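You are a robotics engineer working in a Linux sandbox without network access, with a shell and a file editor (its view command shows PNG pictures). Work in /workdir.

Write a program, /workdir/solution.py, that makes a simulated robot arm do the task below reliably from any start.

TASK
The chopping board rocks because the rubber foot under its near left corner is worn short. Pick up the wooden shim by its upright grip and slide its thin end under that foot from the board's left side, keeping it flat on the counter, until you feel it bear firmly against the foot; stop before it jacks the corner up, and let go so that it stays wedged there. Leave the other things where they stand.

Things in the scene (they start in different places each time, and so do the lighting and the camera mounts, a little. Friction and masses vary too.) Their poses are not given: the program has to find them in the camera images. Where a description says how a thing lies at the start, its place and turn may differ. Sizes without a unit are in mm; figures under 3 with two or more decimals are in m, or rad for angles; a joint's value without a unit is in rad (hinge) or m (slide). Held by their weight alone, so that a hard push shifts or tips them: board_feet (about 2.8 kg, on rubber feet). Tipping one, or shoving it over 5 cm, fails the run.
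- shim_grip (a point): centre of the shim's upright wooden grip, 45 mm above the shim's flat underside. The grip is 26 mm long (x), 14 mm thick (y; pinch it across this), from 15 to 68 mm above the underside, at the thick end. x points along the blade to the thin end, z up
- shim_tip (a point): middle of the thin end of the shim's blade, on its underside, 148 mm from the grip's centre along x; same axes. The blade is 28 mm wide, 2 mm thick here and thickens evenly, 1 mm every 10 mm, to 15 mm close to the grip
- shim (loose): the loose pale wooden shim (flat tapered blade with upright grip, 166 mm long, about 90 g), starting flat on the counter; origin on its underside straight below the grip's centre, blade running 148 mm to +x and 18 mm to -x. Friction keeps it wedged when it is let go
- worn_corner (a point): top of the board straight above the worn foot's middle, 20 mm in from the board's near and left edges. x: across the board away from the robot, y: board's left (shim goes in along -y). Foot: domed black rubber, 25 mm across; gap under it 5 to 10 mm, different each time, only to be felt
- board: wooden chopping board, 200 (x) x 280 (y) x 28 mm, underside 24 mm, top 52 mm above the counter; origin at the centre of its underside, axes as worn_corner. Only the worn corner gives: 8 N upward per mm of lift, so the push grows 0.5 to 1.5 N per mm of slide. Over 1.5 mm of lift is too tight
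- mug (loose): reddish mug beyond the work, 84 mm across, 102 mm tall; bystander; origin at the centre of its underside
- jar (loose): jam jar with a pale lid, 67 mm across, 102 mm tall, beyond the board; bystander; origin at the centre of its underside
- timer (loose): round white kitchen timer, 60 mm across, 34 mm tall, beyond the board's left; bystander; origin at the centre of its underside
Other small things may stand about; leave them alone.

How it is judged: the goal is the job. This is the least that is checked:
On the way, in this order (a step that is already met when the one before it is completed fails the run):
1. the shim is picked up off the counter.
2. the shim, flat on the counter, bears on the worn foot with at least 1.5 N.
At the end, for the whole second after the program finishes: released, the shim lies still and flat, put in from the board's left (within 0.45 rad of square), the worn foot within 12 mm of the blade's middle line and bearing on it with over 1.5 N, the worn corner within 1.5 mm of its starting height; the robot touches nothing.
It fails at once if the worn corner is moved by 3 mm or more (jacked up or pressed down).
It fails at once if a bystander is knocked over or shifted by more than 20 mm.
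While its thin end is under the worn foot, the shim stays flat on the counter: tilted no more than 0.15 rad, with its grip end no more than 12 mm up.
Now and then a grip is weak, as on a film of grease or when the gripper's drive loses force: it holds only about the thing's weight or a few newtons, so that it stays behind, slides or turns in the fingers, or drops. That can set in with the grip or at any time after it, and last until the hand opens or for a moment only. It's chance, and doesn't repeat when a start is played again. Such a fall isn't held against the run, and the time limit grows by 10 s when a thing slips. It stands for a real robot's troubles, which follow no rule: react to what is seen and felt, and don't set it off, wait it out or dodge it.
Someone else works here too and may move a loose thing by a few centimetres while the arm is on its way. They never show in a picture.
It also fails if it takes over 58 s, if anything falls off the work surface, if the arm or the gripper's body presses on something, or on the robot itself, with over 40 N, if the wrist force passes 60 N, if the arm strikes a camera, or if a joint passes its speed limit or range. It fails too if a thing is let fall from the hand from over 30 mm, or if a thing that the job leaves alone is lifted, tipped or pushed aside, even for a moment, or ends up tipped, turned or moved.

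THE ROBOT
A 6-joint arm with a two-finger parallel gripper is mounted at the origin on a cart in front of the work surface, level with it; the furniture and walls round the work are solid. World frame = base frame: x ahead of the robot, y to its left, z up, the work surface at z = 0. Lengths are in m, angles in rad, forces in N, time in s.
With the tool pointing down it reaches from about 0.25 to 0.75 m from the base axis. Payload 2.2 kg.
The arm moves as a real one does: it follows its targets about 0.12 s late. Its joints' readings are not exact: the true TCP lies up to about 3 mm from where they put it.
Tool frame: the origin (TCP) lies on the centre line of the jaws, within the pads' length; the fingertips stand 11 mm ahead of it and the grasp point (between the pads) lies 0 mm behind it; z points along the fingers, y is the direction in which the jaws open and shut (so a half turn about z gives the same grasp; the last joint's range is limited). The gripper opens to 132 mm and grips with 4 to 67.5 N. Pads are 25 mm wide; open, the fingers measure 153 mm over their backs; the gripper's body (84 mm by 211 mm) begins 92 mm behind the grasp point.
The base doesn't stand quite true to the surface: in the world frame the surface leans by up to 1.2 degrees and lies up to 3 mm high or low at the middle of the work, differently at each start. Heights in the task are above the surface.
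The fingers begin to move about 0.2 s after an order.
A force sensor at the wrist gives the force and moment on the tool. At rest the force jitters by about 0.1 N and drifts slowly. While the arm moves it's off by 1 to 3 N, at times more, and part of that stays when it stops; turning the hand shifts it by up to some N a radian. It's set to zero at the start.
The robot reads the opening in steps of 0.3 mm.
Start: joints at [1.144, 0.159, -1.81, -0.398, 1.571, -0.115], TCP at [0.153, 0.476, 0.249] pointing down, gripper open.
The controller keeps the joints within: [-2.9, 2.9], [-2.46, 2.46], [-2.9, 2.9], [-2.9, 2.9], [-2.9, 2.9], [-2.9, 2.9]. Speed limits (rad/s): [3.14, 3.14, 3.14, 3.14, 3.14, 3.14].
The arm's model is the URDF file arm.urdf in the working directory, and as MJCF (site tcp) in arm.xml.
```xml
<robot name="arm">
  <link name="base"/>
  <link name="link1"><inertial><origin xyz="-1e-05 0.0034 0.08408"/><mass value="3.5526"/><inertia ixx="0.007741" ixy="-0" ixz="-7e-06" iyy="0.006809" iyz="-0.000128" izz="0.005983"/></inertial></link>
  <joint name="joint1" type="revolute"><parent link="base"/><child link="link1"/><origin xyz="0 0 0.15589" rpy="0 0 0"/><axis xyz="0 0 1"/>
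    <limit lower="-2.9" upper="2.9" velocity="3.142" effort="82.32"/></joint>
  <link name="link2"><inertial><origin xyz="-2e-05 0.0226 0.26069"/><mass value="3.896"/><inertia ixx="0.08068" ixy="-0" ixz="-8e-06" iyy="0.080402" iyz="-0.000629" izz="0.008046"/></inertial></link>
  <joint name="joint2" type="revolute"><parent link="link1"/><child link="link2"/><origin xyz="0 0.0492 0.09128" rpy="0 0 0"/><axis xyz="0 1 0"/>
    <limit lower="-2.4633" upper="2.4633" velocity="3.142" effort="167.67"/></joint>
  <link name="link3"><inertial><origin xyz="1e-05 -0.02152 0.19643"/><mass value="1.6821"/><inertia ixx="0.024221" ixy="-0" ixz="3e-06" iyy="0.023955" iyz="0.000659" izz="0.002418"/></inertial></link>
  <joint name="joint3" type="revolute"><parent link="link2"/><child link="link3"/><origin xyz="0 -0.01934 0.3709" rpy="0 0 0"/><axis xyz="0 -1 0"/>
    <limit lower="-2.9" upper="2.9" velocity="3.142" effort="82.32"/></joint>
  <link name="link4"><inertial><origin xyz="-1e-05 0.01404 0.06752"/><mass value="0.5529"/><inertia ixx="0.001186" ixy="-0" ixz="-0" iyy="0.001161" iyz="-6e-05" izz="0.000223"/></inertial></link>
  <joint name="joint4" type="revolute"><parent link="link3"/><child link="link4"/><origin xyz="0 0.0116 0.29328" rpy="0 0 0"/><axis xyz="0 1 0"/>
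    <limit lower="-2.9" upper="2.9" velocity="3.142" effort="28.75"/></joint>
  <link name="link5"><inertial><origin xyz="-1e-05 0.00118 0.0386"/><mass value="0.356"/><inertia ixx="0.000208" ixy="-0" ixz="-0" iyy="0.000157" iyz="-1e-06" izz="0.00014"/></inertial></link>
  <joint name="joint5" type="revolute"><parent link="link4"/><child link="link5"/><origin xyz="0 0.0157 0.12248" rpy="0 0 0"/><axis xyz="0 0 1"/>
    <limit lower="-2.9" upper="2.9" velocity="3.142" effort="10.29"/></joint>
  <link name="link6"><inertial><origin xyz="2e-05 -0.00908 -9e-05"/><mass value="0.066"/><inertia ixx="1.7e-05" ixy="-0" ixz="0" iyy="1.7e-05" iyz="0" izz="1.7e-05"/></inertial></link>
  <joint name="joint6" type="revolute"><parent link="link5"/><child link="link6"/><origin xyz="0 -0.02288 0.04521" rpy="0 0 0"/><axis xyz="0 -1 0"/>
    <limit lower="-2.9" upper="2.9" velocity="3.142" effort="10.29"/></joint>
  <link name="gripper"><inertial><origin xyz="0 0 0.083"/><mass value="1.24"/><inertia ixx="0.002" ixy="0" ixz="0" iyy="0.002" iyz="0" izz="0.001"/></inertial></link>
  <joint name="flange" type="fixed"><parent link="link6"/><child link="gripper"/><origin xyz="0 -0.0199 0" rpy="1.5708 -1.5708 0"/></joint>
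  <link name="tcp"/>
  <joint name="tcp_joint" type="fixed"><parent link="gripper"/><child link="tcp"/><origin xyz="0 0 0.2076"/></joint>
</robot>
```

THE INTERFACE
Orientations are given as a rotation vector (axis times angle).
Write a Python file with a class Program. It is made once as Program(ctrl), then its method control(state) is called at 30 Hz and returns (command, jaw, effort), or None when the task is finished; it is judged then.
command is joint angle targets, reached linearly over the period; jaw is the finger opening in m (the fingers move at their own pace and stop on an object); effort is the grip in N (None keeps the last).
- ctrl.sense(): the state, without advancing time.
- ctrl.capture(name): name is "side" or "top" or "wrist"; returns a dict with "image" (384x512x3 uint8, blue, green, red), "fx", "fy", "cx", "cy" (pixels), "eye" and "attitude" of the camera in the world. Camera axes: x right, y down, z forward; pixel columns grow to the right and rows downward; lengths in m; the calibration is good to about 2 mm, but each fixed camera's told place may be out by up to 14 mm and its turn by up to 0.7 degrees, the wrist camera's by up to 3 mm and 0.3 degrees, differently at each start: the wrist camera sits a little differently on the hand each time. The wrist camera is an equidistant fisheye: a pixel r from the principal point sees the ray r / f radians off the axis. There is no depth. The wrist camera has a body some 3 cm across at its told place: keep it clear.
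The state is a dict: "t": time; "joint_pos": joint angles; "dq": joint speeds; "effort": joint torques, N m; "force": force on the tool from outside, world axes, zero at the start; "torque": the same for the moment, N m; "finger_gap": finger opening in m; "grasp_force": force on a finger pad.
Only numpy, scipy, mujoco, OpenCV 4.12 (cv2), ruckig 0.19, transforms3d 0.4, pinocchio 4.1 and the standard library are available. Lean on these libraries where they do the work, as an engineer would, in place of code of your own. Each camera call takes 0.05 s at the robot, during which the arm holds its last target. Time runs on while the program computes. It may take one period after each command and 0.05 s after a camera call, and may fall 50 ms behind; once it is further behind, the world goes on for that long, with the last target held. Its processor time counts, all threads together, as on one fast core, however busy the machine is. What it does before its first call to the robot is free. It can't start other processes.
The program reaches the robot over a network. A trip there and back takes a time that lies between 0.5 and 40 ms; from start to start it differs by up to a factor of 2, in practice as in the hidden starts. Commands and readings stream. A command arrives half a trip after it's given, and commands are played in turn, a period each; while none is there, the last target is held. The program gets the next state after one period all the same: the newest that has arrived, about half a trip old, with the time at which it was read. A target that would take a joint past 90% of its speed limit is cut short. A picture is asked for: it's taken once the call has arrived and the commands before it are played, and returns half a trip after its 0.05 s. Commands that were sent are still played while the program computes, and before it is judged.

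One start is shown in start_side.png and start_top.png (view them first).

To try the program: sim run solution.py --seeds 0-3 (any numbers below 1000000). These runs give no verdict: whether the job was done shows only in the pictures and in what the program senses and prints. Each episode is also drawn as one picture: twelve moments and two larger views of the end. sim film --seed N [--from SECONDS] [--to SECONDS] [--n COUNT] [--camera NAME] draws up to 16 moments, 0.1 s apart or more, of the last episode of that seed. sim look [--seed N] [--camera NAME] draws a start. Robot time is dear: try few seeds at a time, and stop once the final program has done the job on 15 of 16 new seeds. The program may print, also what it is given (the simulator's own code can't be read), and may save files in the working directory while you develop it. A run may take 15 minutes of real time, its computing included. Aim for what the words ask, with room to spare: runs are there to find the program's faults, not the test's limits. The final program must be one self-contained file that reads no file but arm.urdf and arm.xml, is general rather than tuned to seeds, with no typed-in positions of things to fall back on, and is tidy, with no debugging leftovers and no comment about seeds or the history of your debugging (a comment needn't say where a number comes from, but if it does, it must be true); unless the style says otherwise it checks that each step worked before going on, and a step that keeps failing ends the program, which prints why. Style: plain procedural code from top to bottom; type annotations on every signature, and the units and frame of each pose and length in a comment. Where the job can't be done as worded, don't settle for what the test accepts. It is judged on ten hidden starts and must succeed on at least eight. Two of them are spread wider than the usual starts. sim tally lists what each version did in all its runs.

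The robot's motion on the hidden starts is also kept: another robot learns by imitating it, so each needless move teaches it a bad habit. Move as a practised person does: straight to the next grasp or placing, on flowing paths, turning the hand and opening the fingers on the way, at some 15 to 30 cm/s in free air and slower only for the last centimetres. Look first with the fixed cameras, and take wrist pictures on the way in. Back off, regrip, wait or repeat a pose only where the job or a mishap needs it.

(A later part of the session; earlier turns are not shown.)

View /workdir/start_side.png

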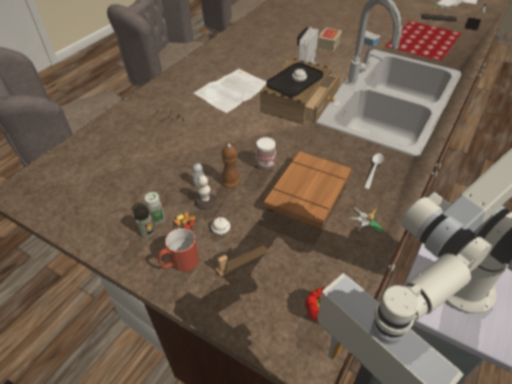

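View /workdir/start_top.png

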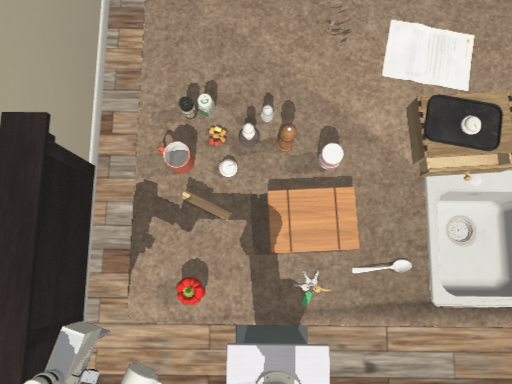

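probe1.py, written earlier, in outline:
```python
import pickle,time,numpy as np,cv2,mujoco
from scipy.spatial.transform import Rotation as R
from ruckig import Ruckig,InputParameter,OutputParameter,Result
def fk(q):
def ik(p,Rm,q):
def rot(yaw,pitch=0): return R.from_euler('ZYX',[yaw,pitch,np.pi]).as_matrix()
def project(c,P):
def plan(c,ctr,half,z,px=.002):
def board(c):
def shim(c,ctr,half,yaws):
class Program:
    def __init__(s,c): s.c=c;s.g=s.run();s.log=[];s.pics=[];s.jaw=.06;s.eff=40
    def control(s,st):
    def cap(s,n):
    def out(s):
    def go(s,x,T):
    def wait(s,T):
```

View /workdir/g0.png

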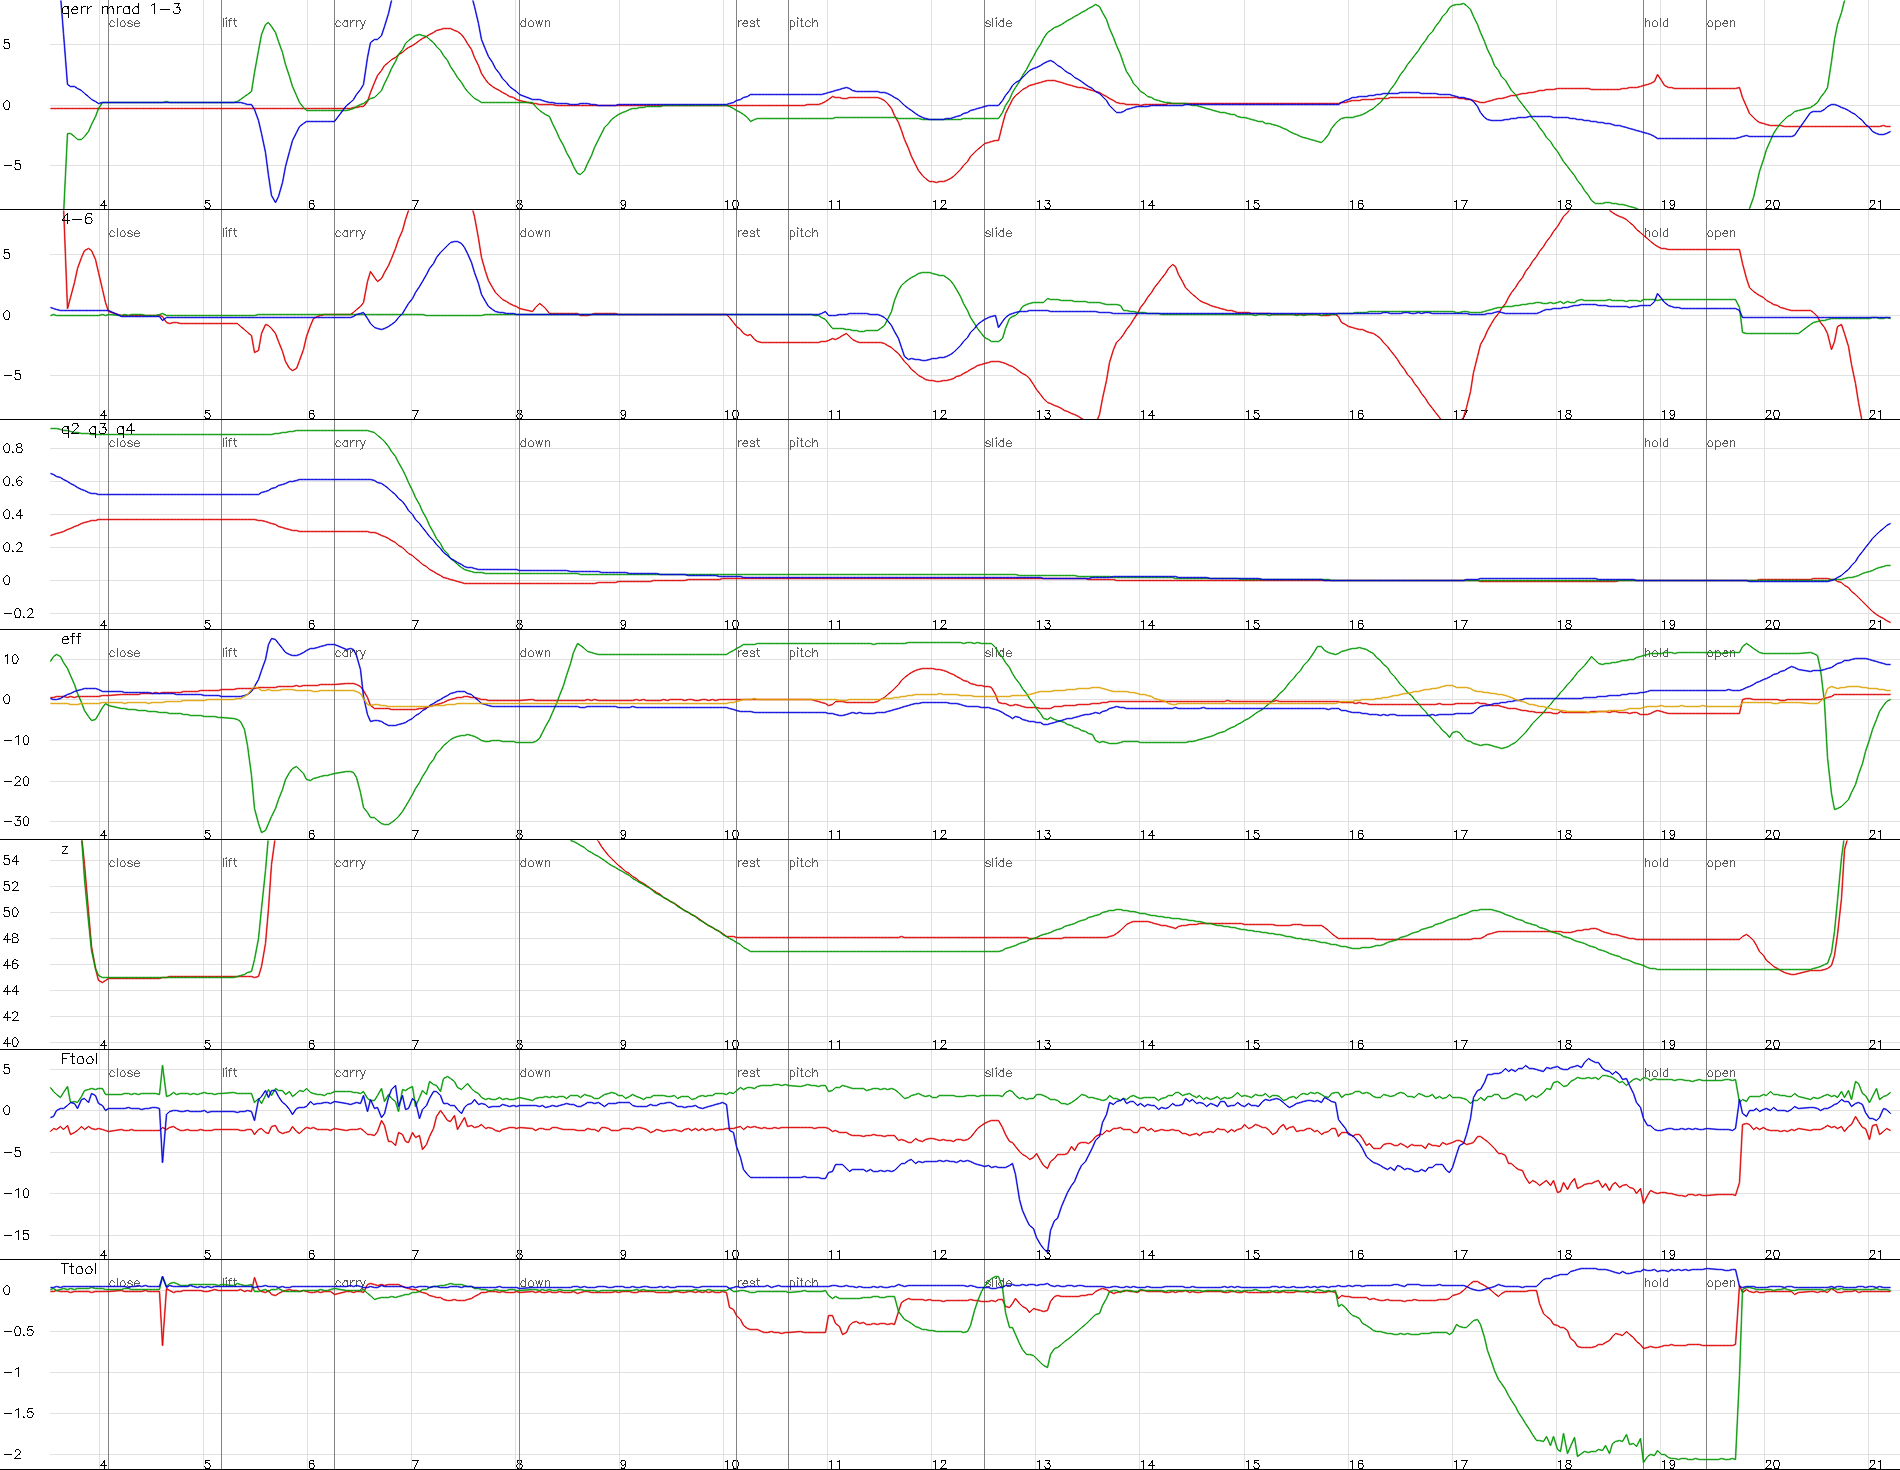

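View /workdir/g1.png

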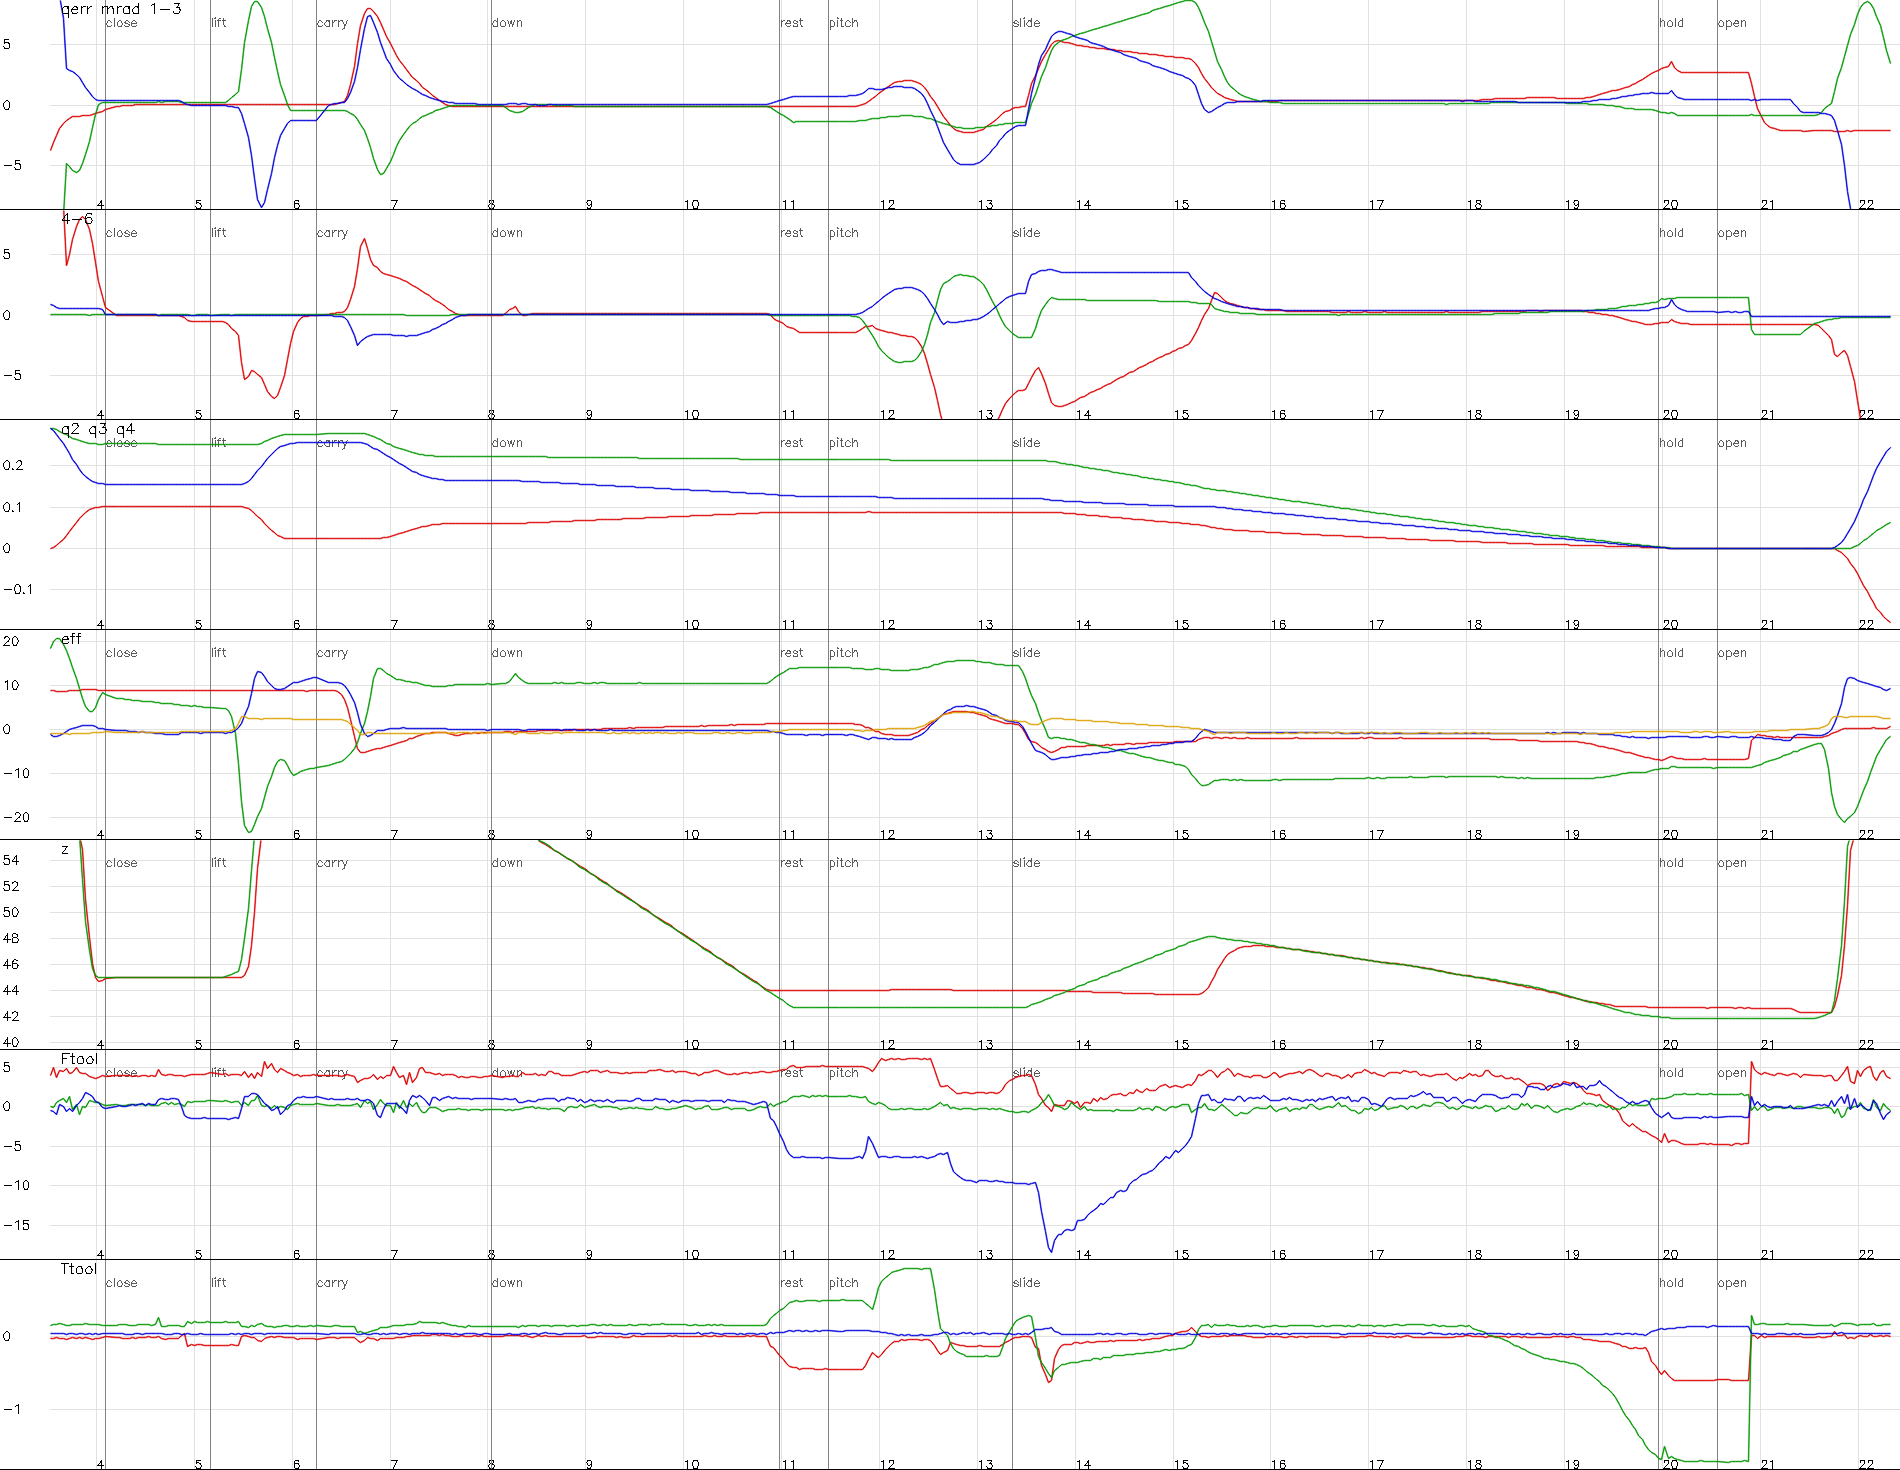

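```bash
cd /workdir; cat > z.py <<'E'
import pickle,glob,cv2,numpy as np
rows=[];r2=[]
for f in sorted(glob.glob('data/p1*')):
    log,pics=pickle.load(open(f,'rb'))
    w=[p['image'] for p in pics if p['n']=='wrist'];t=[p['image'] for p in pics if p['n']=='top']
    def gb(im):
        L=np.log(im.astype(np.float32)+2);g=L[...,1]-L[...,0]
        return cv2.cvtColor(np.clip((g-.1)*300,0,255).astype(np.uint8),8)
    c=[w[i][150:300,205:305] for i in (1,2,3,4,8,9)]
    rows.append(cv2.resize(np.vstack([np.hstack(c),np.hstack([gb(a) for a in c])]),None,fx=3,fy=2.4,interpolation=0))
    r2.append(cv2.resize(np.clip(128+3*(t[1].astype(int)-t[0]),0,255).astype(np.uint8)[150:290,200:400],None,fx=4.5,fy=3))
cv2.imwrite('a.png',np.vstack(rows+[np.hstack(r2)]))
E
python3 z.py; sim tally
```

View /workdir/a.png

```text
version 1, probe0.py: 2 runs, on seeds 0-1; peak wrist force 0 N, highest fall 0 mm, largest shift of a thing to be left alone 0 mm
version 2, probe1.py: 2 runs, on seeds 0-1; peak wrist force 18 N, highest fall 0 mm, largest shift of a thing to be left alone 17 mm
The program as it stands hasn't run.
```

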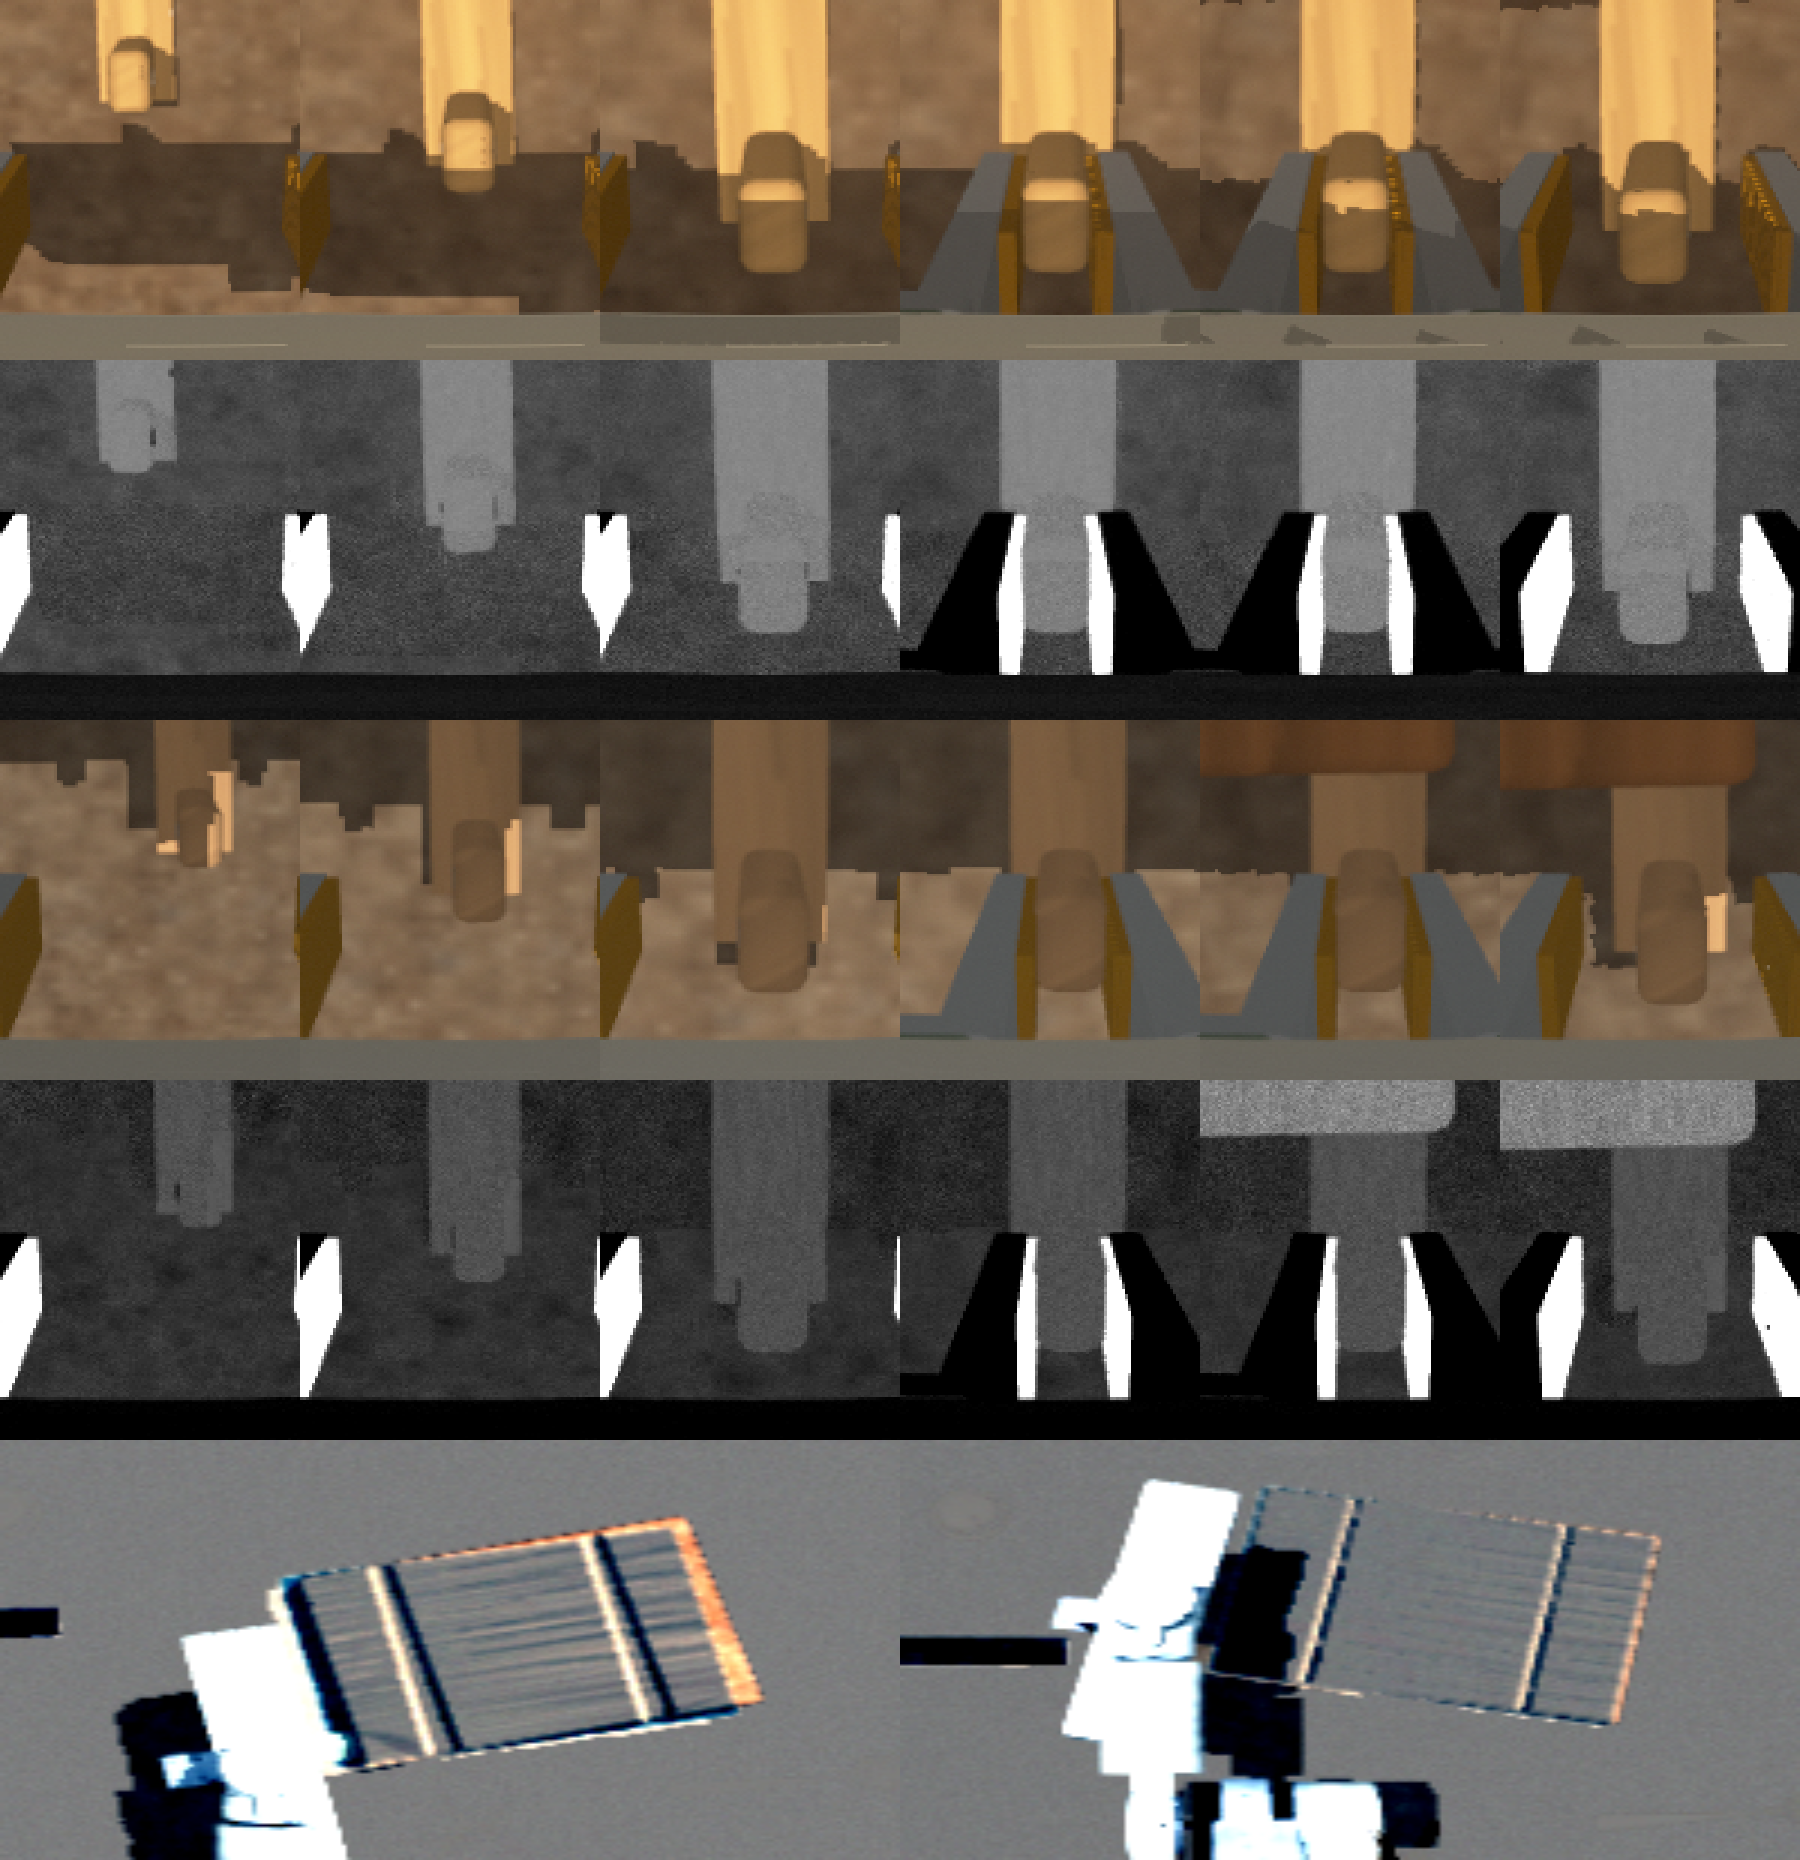

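```bash
cd /workdir; cat > pl2.py <<'E'
import pickle,glob,sys,cv2,numpy as np
from probe1 import fk,ik,rot
np.set_printoptions(precision=2,suppress=True,linewidth=200)
for k,f in enumerate(sorted(glob.glob('data/p1*'))):
    log,pics=pickle.load(open(f,'rb'));log=[l for l in log if l['t']>8]
    t=np.array([l['t'] for l in log]);q=np.array([l['joint_pos'] for l in log])
    P=np.array([fk(a)[0] for a in q]);Rs=np.array([fk(a)[1] for a in q])
    W=np.c_[np.einsum('ni,nij->nj',np.array([l['force'] for l in log]),Rs),np.einsum('ni,nij->nj',np.array([l['torque'] for l in log]),Rs)]
    b=(t>9)&(t<9.8);print('noise',W[b].std(0));W=(W-W[b].mean(0))*[1,-1,-1,1,-1,-1]
    for i in range(0,len(t)-4,4):
        w=W[i:i+4].mean(0)
        if abs(w).max()>1 and t[i]<20.2:
            L=.2526;s=(P[i]-P[0])@Rs[0]*1e3
            print(f'{t[i]:.2f} {log[i]["ph"]} s',s,'pitch %.1f roll %.1f'%(-Rs[i,2,0]*1e3,-Rs[i,2,1]*1e3),w,'cop x %.0f y %.0f'%(-(w[4]+L*w[0])/w[2]*1e3,(w[3]-L*w[1])/w[2]*1e3),'mu %.2f'%(np.hypot(*w[:2])/(w[2])))
E
python3 pl2.py
```

```text
noise [0.15 0.16 0.22 0.   0.   0.01]
10.09 down s [ 0.2  -0.01  8.98] pitch 0.1 roll 1.1 [ 0.17 -0.8   5.57 -0.31  0.01  0.  ] cop x -9 y -19 mu 0.15
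10.22 rest s [ 0.14 -0.69  9.02] pitch 0.3 roll 3.4 [ 0.31 -1.06  8.65 -0.45  0.02 -0.01] cop x -11 y -21 mu 0.13
10.36 rest s [ 0.12 -0.91  9.02] pitch 0.4 roll 4.2 [ 0.17 -1.36  8.72 -0.49  0.01 -0.01] cop x -6 y -16 mu 0.16
10.49 rest s [ 0.12 -0.91  9.02] pitch 0.4 roll 4.2 [ 0.21 -1.43  8.68 -0.5   0.01 -0.01] cop x -8 y -16 mu 0.17
10.62 pitch s [ 0.12 -0.91  9.02] pitch 0.4 roll 4.2 [ 0.26 -1.34  8.7  -0.49  0.01 -0.01] cop x -9 y -18 mu 0.16
10.84 pitch s [ 0.12 -0.91  9.02] pitch 0.4 roll 4.2 [ 0.24 -1.34  8.72 -0.49  0.01 -0.01] cop x -8 y -17 mu 0.16
10.97 pitch s [ 0.12 -0.91  9.02] pitch 0.4 roll 4.2 [ 0.01 -0.93  8.   -0.36  0.06 -0.01] cop x -8 y -16 mu 0.12
11.11 pitch s [ 0.15 -0.99  9.  ] pitch 1.6 roll 4.3 [-0.4  -1.18  7.48 -0.46  0.1  -0.01] cop x 1 y -21 mu 0.17
11.24 pitch s [ 0.18 -0.99  9.  ] pitch 3.8 roll 4.4 [-0.77 -0.97  7.77 -0.37  0.1   0.  ] cop x 13 y -16 mu 0.16
11.38 pitch s [ 0.18 -0.99  8.99] pitch 5.0 roll 4.5 [-0.67 -0.9   7.91 -0.39  0.08  0.  ] cop x 12 y -21 mu 0.14
11.51 pitch s [ 0.18 -0.99  8.99] pitch 5.1 roll 4.5 [-0.71 -0.96  7.93 -0.39  0.08  0.  ] cop x 13 y -18 mu 0.15
11.64 pitch s [ 0.18 -0.99  9.  ] pitch 5.1 roll 4.5 [-1.13 -0.33  7.34 -0.22  0.25 -0.02] cop x 5 y -18 mu 0.16
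11.78 pitch s [ 0.92 -1.08  8.98] pitch 2.1 roll 4.8 [-1.38 -0.16  6.77 -0.09  0.42 -0.02] cop x -11 y -7 mu 0.20
11.91 pitch s [ 1.74 -1.14  8.99] pitch -1.1 roll 5.0 [-1.17 -0.05  6.79 -0.1   0.48 -0.02] cop x -27 y -13 mu 0.17
12.04 pitch s [ 2.01 -1.16  8.99] pitch -2.2 roll 5.1 [-1.25 -0.07  6.73 -0.11  0.5  -0.02] cop x -27 y -13 mu 0.19
12.18 pitch s [ 2.02 -1.16  8.99] pitch -2.2 roll 5.1 [-1.28 -0.1   6.78 -0.1   0.5  -0.02] cop x -26 y -12 mu 0.19
12.31 pitch s [ 2.02 -1.16  8.99] pitch -2.3 roll 5.1 [-0.95 -0.09  6.82 -0.1   0.42 -0.01] cop x -26 y -12 mu 0.14
12.44 pitch s [ 1.97 -1.16  8.99] pitch -2.0 roll 5.1 [ 0.58 -0.1   7.26 -0.11 -0.    0.01] cop x -20 y -12 mu 0.08
12.57 slide s [ 1.94 -1.16  8.99] pitch -1.8 roll 5.1 [ 0.85 -0.08  7.48 -0.1  -0.13  0.01] cop x -12 y -11 mu 0.11
12.71 slide s [ 2.   -1.19  9.  ] pitch -0.7 roll 4.9 [-1.4  -0.5   7.54 -0.15  0.43 -0.02] cop x -10 y -3 mu 0.20
12.84 slide s [ 3.57 -1.42  9.03] pitch 0.7 roll 4.7 [-3.11  0.2  13.06 -0.19  0.73 -0.03] cop x 4 y -19 mu 0.24
12.97 slide s [ 5.75 -1.73  9.07] pitch 1.3 roll 4.7 [-3.58 -0.08 16.22 -0.22  0.85 -0.03] cop x 3 y -12 mu 0.22
13.11 slide s [ 8.19 -2.02  9.1 ] pitch 1.6 roll 4.8 [-3.78  0.32 15.07 -0.11  0.78 -0.02] cop x 12 y -13 mu 0.25
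13.24 slide s [11.   -1.73  9.06] pitch 1.5 roll 4.0 [-2.73  0.82 10.95 -0.05  0.61 -0.01] cop x 8 y -24 mu 0.26
13.38 slide s [13.84 -1.36  9.05] pitch 1.3 roll 3.2 [-1.79  0.06  7.84 -0.05  0.47 -0.01] cop x -2 y -8 mu 0.23
13.51 slide s [16.67 -0.99  9.03] pitch 1.2 roll 2.3 [-1.11  0.21  4.82 -0.01  0.32 -0.01] cop x -8 y -12 mu 0.23
15.91 slide s [65.47  0.05  9.07] pitch 0.0 roll 1.4 [-0.49 -0.22  2.56 -0.06  0.21 -0.01] cop x -33 y -2 mu 0.21
16.04 slide s [68.08 -0.42  9.09] pitch -0.0 roll 2.6 [-0.77 -0.52  4.38 -0.07  0.34 -0.01] cop x -33 y 15 mu 0.21
16.18 slide s [70.7  -0.49  9.12] pitch 0.0 roll 2.7 [-2.05 -0.22  6.67 -0.09  0.47 -0.02] cop x 8 y -5 mu 0.31
16.31 slide s [73.32 -0.56  9.14] pitch 0.0 roll 2.6 [-1.86 -0.07  7.51 -0.1   0.51 -0.02] cop x -6 y -11 mu 0.25
16.44 slide s [75.98 -0.65  9.15] pitch 0.0 roll 2.6 [-1.87 -0.37  7.57 -0.1   0.53 -0.02] cop x -8 y -1 mu 0.25
16.57 slide s [78.64 -0.73  9.16] pitch 0.0 roll 2.6 [-1.95 -0.07  7.88 -0.1   0.53 -0.03] cop x -5 y -11 mu 0.25
16.71 slide s [81.33 -0.8   9.16] pitch 0.0 roll 2.5 [-1.96 -0.15  7.68 -0.1   0.52 -0.02] cop x -4 y -8 mu 0.26
16.84 slide s [84.01 -0.87  9.17] pitch -0.0 roll 2.5 [-1.82  0.1   7.33 -0.09  0.51 -0.02] cop x -7 y -16 mu 0.25
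16.98 slide s [86.7  -0.9   9.18] pitch -0.0 roll 2.5 [-1.48 -0.02  6.6  -0.04  0.47 -0.02] cop x -15 y -5 mu 0.22
17.11 slide s [89.36 -0.42  9.16] pitch 0.2 roll 0.7 [-1.66  0.48  2.22  0.08  0.42  0.01] cop x 2 y -20 mu 0.78
17.24 slide s [91.97  0.87  9.13] pitch 0.6 roll -3.3 [-1.06  0.29 -2.47  0.09  0.52  0.03] cop x 100 y -7 mu -0.45
17.38 slide s [94.44  1.58  8.7 ] pitch 1.1 roll -4.3 [-2.47 -0.06 -3.8  -0.02  1.01 -0.01] cop x 102 y 0 mu -0.65
17.51 slide s [96.92  1.6   8.52] pitch 1.3 roll -4.0 [-3.97 -0.04 -4.19  0.01  1.31 -0.01] cop x 73 y -4 mu -0.95
17.64 slide s [99.44  1.63  8.53] pitch 1.4 roll -4.0 [-5.48  0.04 -4.5   0.01  1.59 -0.  ] cop x 45 y 1 mu -1.22
17.77 slide s [101.98   1.69   8.54] pitch 1.6 roll -4.0 [-6.4  -0.17 -4.22 -0.09  1.81 -0.03] cop x 46 y 12 mu -1.52
17.91 slide s [104.53   1.8    8.58] pitch 1.7 roll -4.2 [-6.64 -1.33 -4.54 -0.36  1.84 -0.12] cop x 36 y 6 mu -1.49
18.04 slide s [107.1    1.9    8.59] pitch 1.8 roll -4.2 [-6.88 -1.51 -4.41 -0.47  1.9  -0.16] cop x 36 y 21 mu -1.60
18.18 slide s [109.77   1.92   8.54] pitch 1.7 roll -3.9 [-6.61 -2.21 -4.75 -0.65  1.94 -0.22] cop x 56 y 20 mu -1.46
18.31 slide s [112.4    1.78   8.37] pitch 1.8 roll -2.8 [-6.34 -2.21 -5.33 -0.66  1.96 -0.22] cop x 66 y 20 mu -1.26
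18.44 slide s [115.11   1.7    8.53] pitch 1.7 roll -2.2 [-6.85 -2.46 -4.1  -0.59  1.92 -0.2 ] cop x 45 y -7 mu -1.77
18.57 slide s [117.79   1.58   8.82] pitch 1.5 roll -1.5 [-6.7  -1.73 -3.49 -0.51  1.81 -0.18] cop x 34 y 21 mu -1.98
18.71 slide s [120.4    1.51   9.08] pitch 1.4 roll -0.9 [-7.2  -1.97 -0.97 -0.58  1.86 -0.18] cop x 39 y 84 mu -7.70
18.84 hold s [122.98   1.29   9.16] pitch 1.2 roll 0.3 [-7.92 -2.14  2.34 -0.67  2.03 -0.2 ] cop x -11 y -57 mu 3.51
18.98 hold s [125.3    1.18   9.17] pitch 1.0 roll 1.2 [-7.63 -2.08  2.95 -0.66  1.99 -0.2 ] cop x -22 y -46 mu 2.68
19.11 hold s [125.79   1.19   9.17] pitch 1.0 roll 1.3 [-7.85 -2.02  2.91 -0.65  2.05 -0.21] cop x -22 y -47 mu 2.79
19.24 hold s [125.8    1.19   9.17] pitch 1.0 roll 1.3 [-7.9  -1.95  2.89 -0.64  2.05 -0.21] cop x -19 y -52 mu 2.81
19.38 hold s [125.8    1.19   9.17] pitch 1.0 roll 1.3 [-7.91 -1.97  2.88 -0.64  2.05 -0.22] cop x -19 y -51 mu 2.83
19.59 open s [125.8    1.19   9.17] pitch 1.0 roll 1.3 [-7.81 -2.02  2.94 -0.65  2.05 -0.21] cop x -26 y -46 mu 2.74
19.73 open s [125.8    1.19   9.17] pitch 1.0 roll 1.3 [-3.24 -0.08  1.14 -0.14  0.76 -0.05] cop x 52 y -100 mu 2.86
noise [0.16 0.15 0.11 0.01 0.01 0.  ]
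10.92 down s [-0.07 -0.18 13.05] pitch 0.3 roll 0.7 [ 0.14 -0.48  3.79 -0.23 -0.18 -0.02] cop x 37 y -29 mu 0.13
11.05 rest s [-0.27 -0.61 13.07] pitch 1.0 roll 2.3 [ 0.58 -1.19  6.88 -0.4  -0.31 -0.04] cop x 23 y -15 mu 0.19
11.18 rest s [-0.38 -0.86 13.06] pitch 1.4 roll 3.2 [ 0.62 -1.4   7.18 -0.44 -0.33 -0.03] cop x 24 y -12 mu 0.21
11.32 rest s [-0.38 -0.87 13.06] pitch 1.4 roll 3.2 [ 0.72 -1.46  7.24 -0.44 -0.33 -0.04] cop x 21 y -10 mu 0.23
11.45 rest s [-0.38 -0.87 13.06] pitch 1.4 roll 3.2 [ 0.63 -1.47  7.3  -0.45 -0.34 -0.04] cop x 24 y -10 mu 0.22
11.66 pitch s [-0.38 -0.87 13.06] pitch 1.4 roll 3.2 [ 0.66 -1.47  7.31 -0.45 -0.33 -0.04] cop x 23 y -10 mu 0.22
11.79 pitch s [-0.38 -0.87 13.07] pitch 1.4 roll 3.2 [ 0.57 -1.2   6.35 -0.4  -0.31 -0.04] cop x 26 y -16 mu 0.21
11.93 pitch s [-0.43 -0.94 13.04] pitch 1.7 roll 3.8 [ 0.85 -0.54  6.54 -0.25 -0.42 -0.03] cop x 31 y -17 mu 0.15
12.06 pitch s [-0.53 -0.94 13.04] pitch 2.8 roll 4.8 [ 1.58  0.07  7.18 -0.11 -0.69  0.  ] cop x 41 y -18 mu 0.22
12.19 pitch s [-0.74 -0.91 13.02] pitch 3.9 roll 5.3 [ 1.64  0.19  7.21 -0.05 -0.76  0.02] cop x 49 y -13 mu 0.23
12.32 pitch s [-0.8  -0.9  13.02] pitch 4.2 roll 5.3 [ 1.62  0.2   7.17 -0.04 -0.77  0.02] cop x 50 y -13 mu 0.23
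12.46 pitch s [-0.8  -0.9  13.02] pitch 4.2 roll 5.3 [ 1.31  0.05  7.19 -0.06 -0.71  0.02] cop x 52 y -10 mu 0.18
12.59 pitch s [-0.78 -0.91 13.02] pitch 3.9 roll 5.5 [-1.54 -0.47  6.79 -0.21  0.02 -0.  ] cop x 54 y -14 mu 0.24
12.72 pitch s [-0.28 -1.09 13.03] pitch 1.8 roll 6.2 [-2.5   0.07  9.05 -0.1   0.33  0.  ] cop x 33 y -13 mu 0.28
12.86 pitch s [ 0.   -1.13 13.05] pitch 0.6 roll 6.4 [-2.68  0.13 10.15 -0.13  0.42 -0.  ] cop x 25 y -15 mu 0.26
12.99 pitch s [ 0.03 -1.13 13.05] pitch 0.5 roll 6.4 [-2.68  0.14 10.21 -0.13  0.43 -0.  ] cop x 25 y -16 mu 0.26
13.12 pitch s [ 0.03 -1.13 13.05] pitch 0.5 roll 6.4 [-2.67  0.14 10.21 -0.13  0.43  0.  ] cop x 24 y -16 mu 0.26
13.26 pitch s [ 0.02 -1.13 13.05] pitch 0.5 roll 6.3 [-1.51  0.37 10.35 -0.06  0.15  0.01] cop x 23 y -15 mu 0.15
13.39 slide s [ 0.01 -1.13 13.05] pitch 0.8 roll 6.2 [-0.53  0.56 10.53 -0.   -0.08  0.01] cop x 21 y -13 mu 0.07
13.53 slide s [ 0.   -1.12 13.05] pitch 0.8 roll 6.2 [-1.32  0.24 10.81 -0.08  0.09 -0.03] cop x 23 y -13 mu 0.12
13.66 slide s [ 0.14 -1.18 13.08] pitch 3.1 roll 5.8 [-4.31 -1.11 17.13 -0.53  0.62 -0.07] cop x 27 y -15 mu 0.26
13.79 slide s [ 1.28 -1.54 13.09] pitch 4.8 roll 7.2 [-4.23 -0.1  17.04 -0.17  0.58 -0.  ] cop x 29 y -9 mu 0.25
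13.93 slide s [ 4.13 -1.44 13.12] pitch 4.3 roll 6.5 [-3.78 -0.2  16.1  -0.09  0.52  0.01] cop x 27 y -3 mu 0.24
14.06 slide s [ 7.1  -1.19 13.15] pitch 3.8 roll 5.4 [-4.09  0.13 14.76 -0.08  0.49  0.01] cop x 37 y -8 mu 0.28
14.19 slide s [10.01 -0.9  13.19] pitch 3.2 roll 4.2 [-3.51  0.33 13.43 -0.07  0.46  0.01] cop x 31 y -11 mu 0.26
14.32 slide s [12.92 -0.6  13.22] pitch 2.7 roll 3.1 [-3.03  0.34 12.23 -0.06  0.43  0.01] cop x 27 y -12 mu 0.25
14.46 slide s [15.82 -0.3  13.26] pitch 2.1 roll 1.9 [-2.84  0.36 11.25 -0.05  0.41  0.  ] cop x 27 y -13 mu 0.25
14.59 slide s [18.72  0.02 13.29] pitch 1.6 roll 0.7 [-2.54  0.21  9.76 -0.05  0.39  0.01] cop x 25 y -10 mu 0.26
14.72 slide s [21.62  0.33 13.32] pitch 1.1 roll -0.5 [-2.28  0.11  8.93 -0.03  0.37  0.  ] cop x 23 y -6 mu 0.26
14.86 slide s [24.51  0.64 13.35] pitch 0.6 roll -1.6 [-1.79  0.13  7.49 -0.    0.35  0.  ] cop x 14 y -5 mu 0.24
14.99 slide s [27.4   0.95 13.38] pitch 0.1 roll -2.8 [-1.85 -0.16  6.46  0.05  0.33  0.01] cop x 21 y 14 mu 0.29
15.12 slide s [30.29  1.25 13.4 ] pitch -0.4 roll -3.9 [-1.54  0.01  4.45  0.09  0.26  0.01] cop x 30 y 20 mu 0.35
18.59 slide s [101.57   0.2   12.75] pitch 0.1 roll -0.3 [-1.54 -0.24 -1.5  -0.01  0.37  0.01] cop x -10 y -35 mu -1.04
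18.73 slide s [104.22   0.22  12.95] pitch 0.1 roll -0.4 [-1.75 -0.14 -1.52 -0.01  0.44  0.01] cop x 0 y -16 mu -1.16
18.86 slide s [106.88   0.21  13.19] pitch 0.2 roll -0.4 [-1.73  0.39 -1.79  0.    0.48  0.01] cop x 24 y 54 mu -0.99
18.99 slide s [109.56   0.2   13.45] pitch 0.2 roll -0.4 [-1.37  0.15 -2.1  -0.    0.52  0.01] cop x 82 y 18 mu -0.66
19.12 slide s [112.23   0.18  13.71] pitch 0.2 roll -0.3 [-2.1  -0.36 -1.65 -0.02  0.59  0.01] cop x 34 y -43 mu -1.29
19.26 slide s [114.79   0.13  13.93] pitch 0.4 roll -0.1 [-2.86 -0.37 -2.07 -0.05  0.72  0.01] cop x 0 y -20 mu -1.39
19.39 slide s [117.23   0.08  14.09] pitch 0.5 roll 0.3 [-4.08 -0.08 -1.56 -0.06  0.88  0.01] cop x -97 y 28 mu -2.62
19.52 slide s [119.72   0.01  14.27] pitch 0.7 roll 0.6 [-5.66  0.07 -0.31 -0.12  1.12  0.  ] cop x -1010 y 438 mu -18.47
19.66 slide s [122.12  -0.14  14.31] pitch 1.1 roll 1.3 [-6.9  -0.36  0.32 -0.16  1.41  0.01] cop x 1056 y -202 mu 21.85
19.79 slide s [124.41  -0.2   14.33] pitch 1.3 roll 1.8 [-7.77 -0.55  0.29 -0.21  1.66  0.  ] cop x 1034 y -255 mu 26.83
19.93 slide s [126.7   -0.13  14.37] pitch 1.5 roll 1.9 [-8.4  -1.13  1.9  -0.46  1.78 -0.05] cop x 182 y -89 mu 4.47
20.06 hold s [129.03  -0.04  14.4 ] pitch 1.8 roll 1.9 [-8.81 -1.5   2.06 -0.57  1.82 -0.07] cop x 196 y -94 mu 4.33
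20.19 hold s [130.01   0.02  14.42] pitch 1.8 roll 1.7 [-9.19 -1.7   2.16 -0.59  1.87 -0.09] cop x 210 y -77 mu 4.33
```

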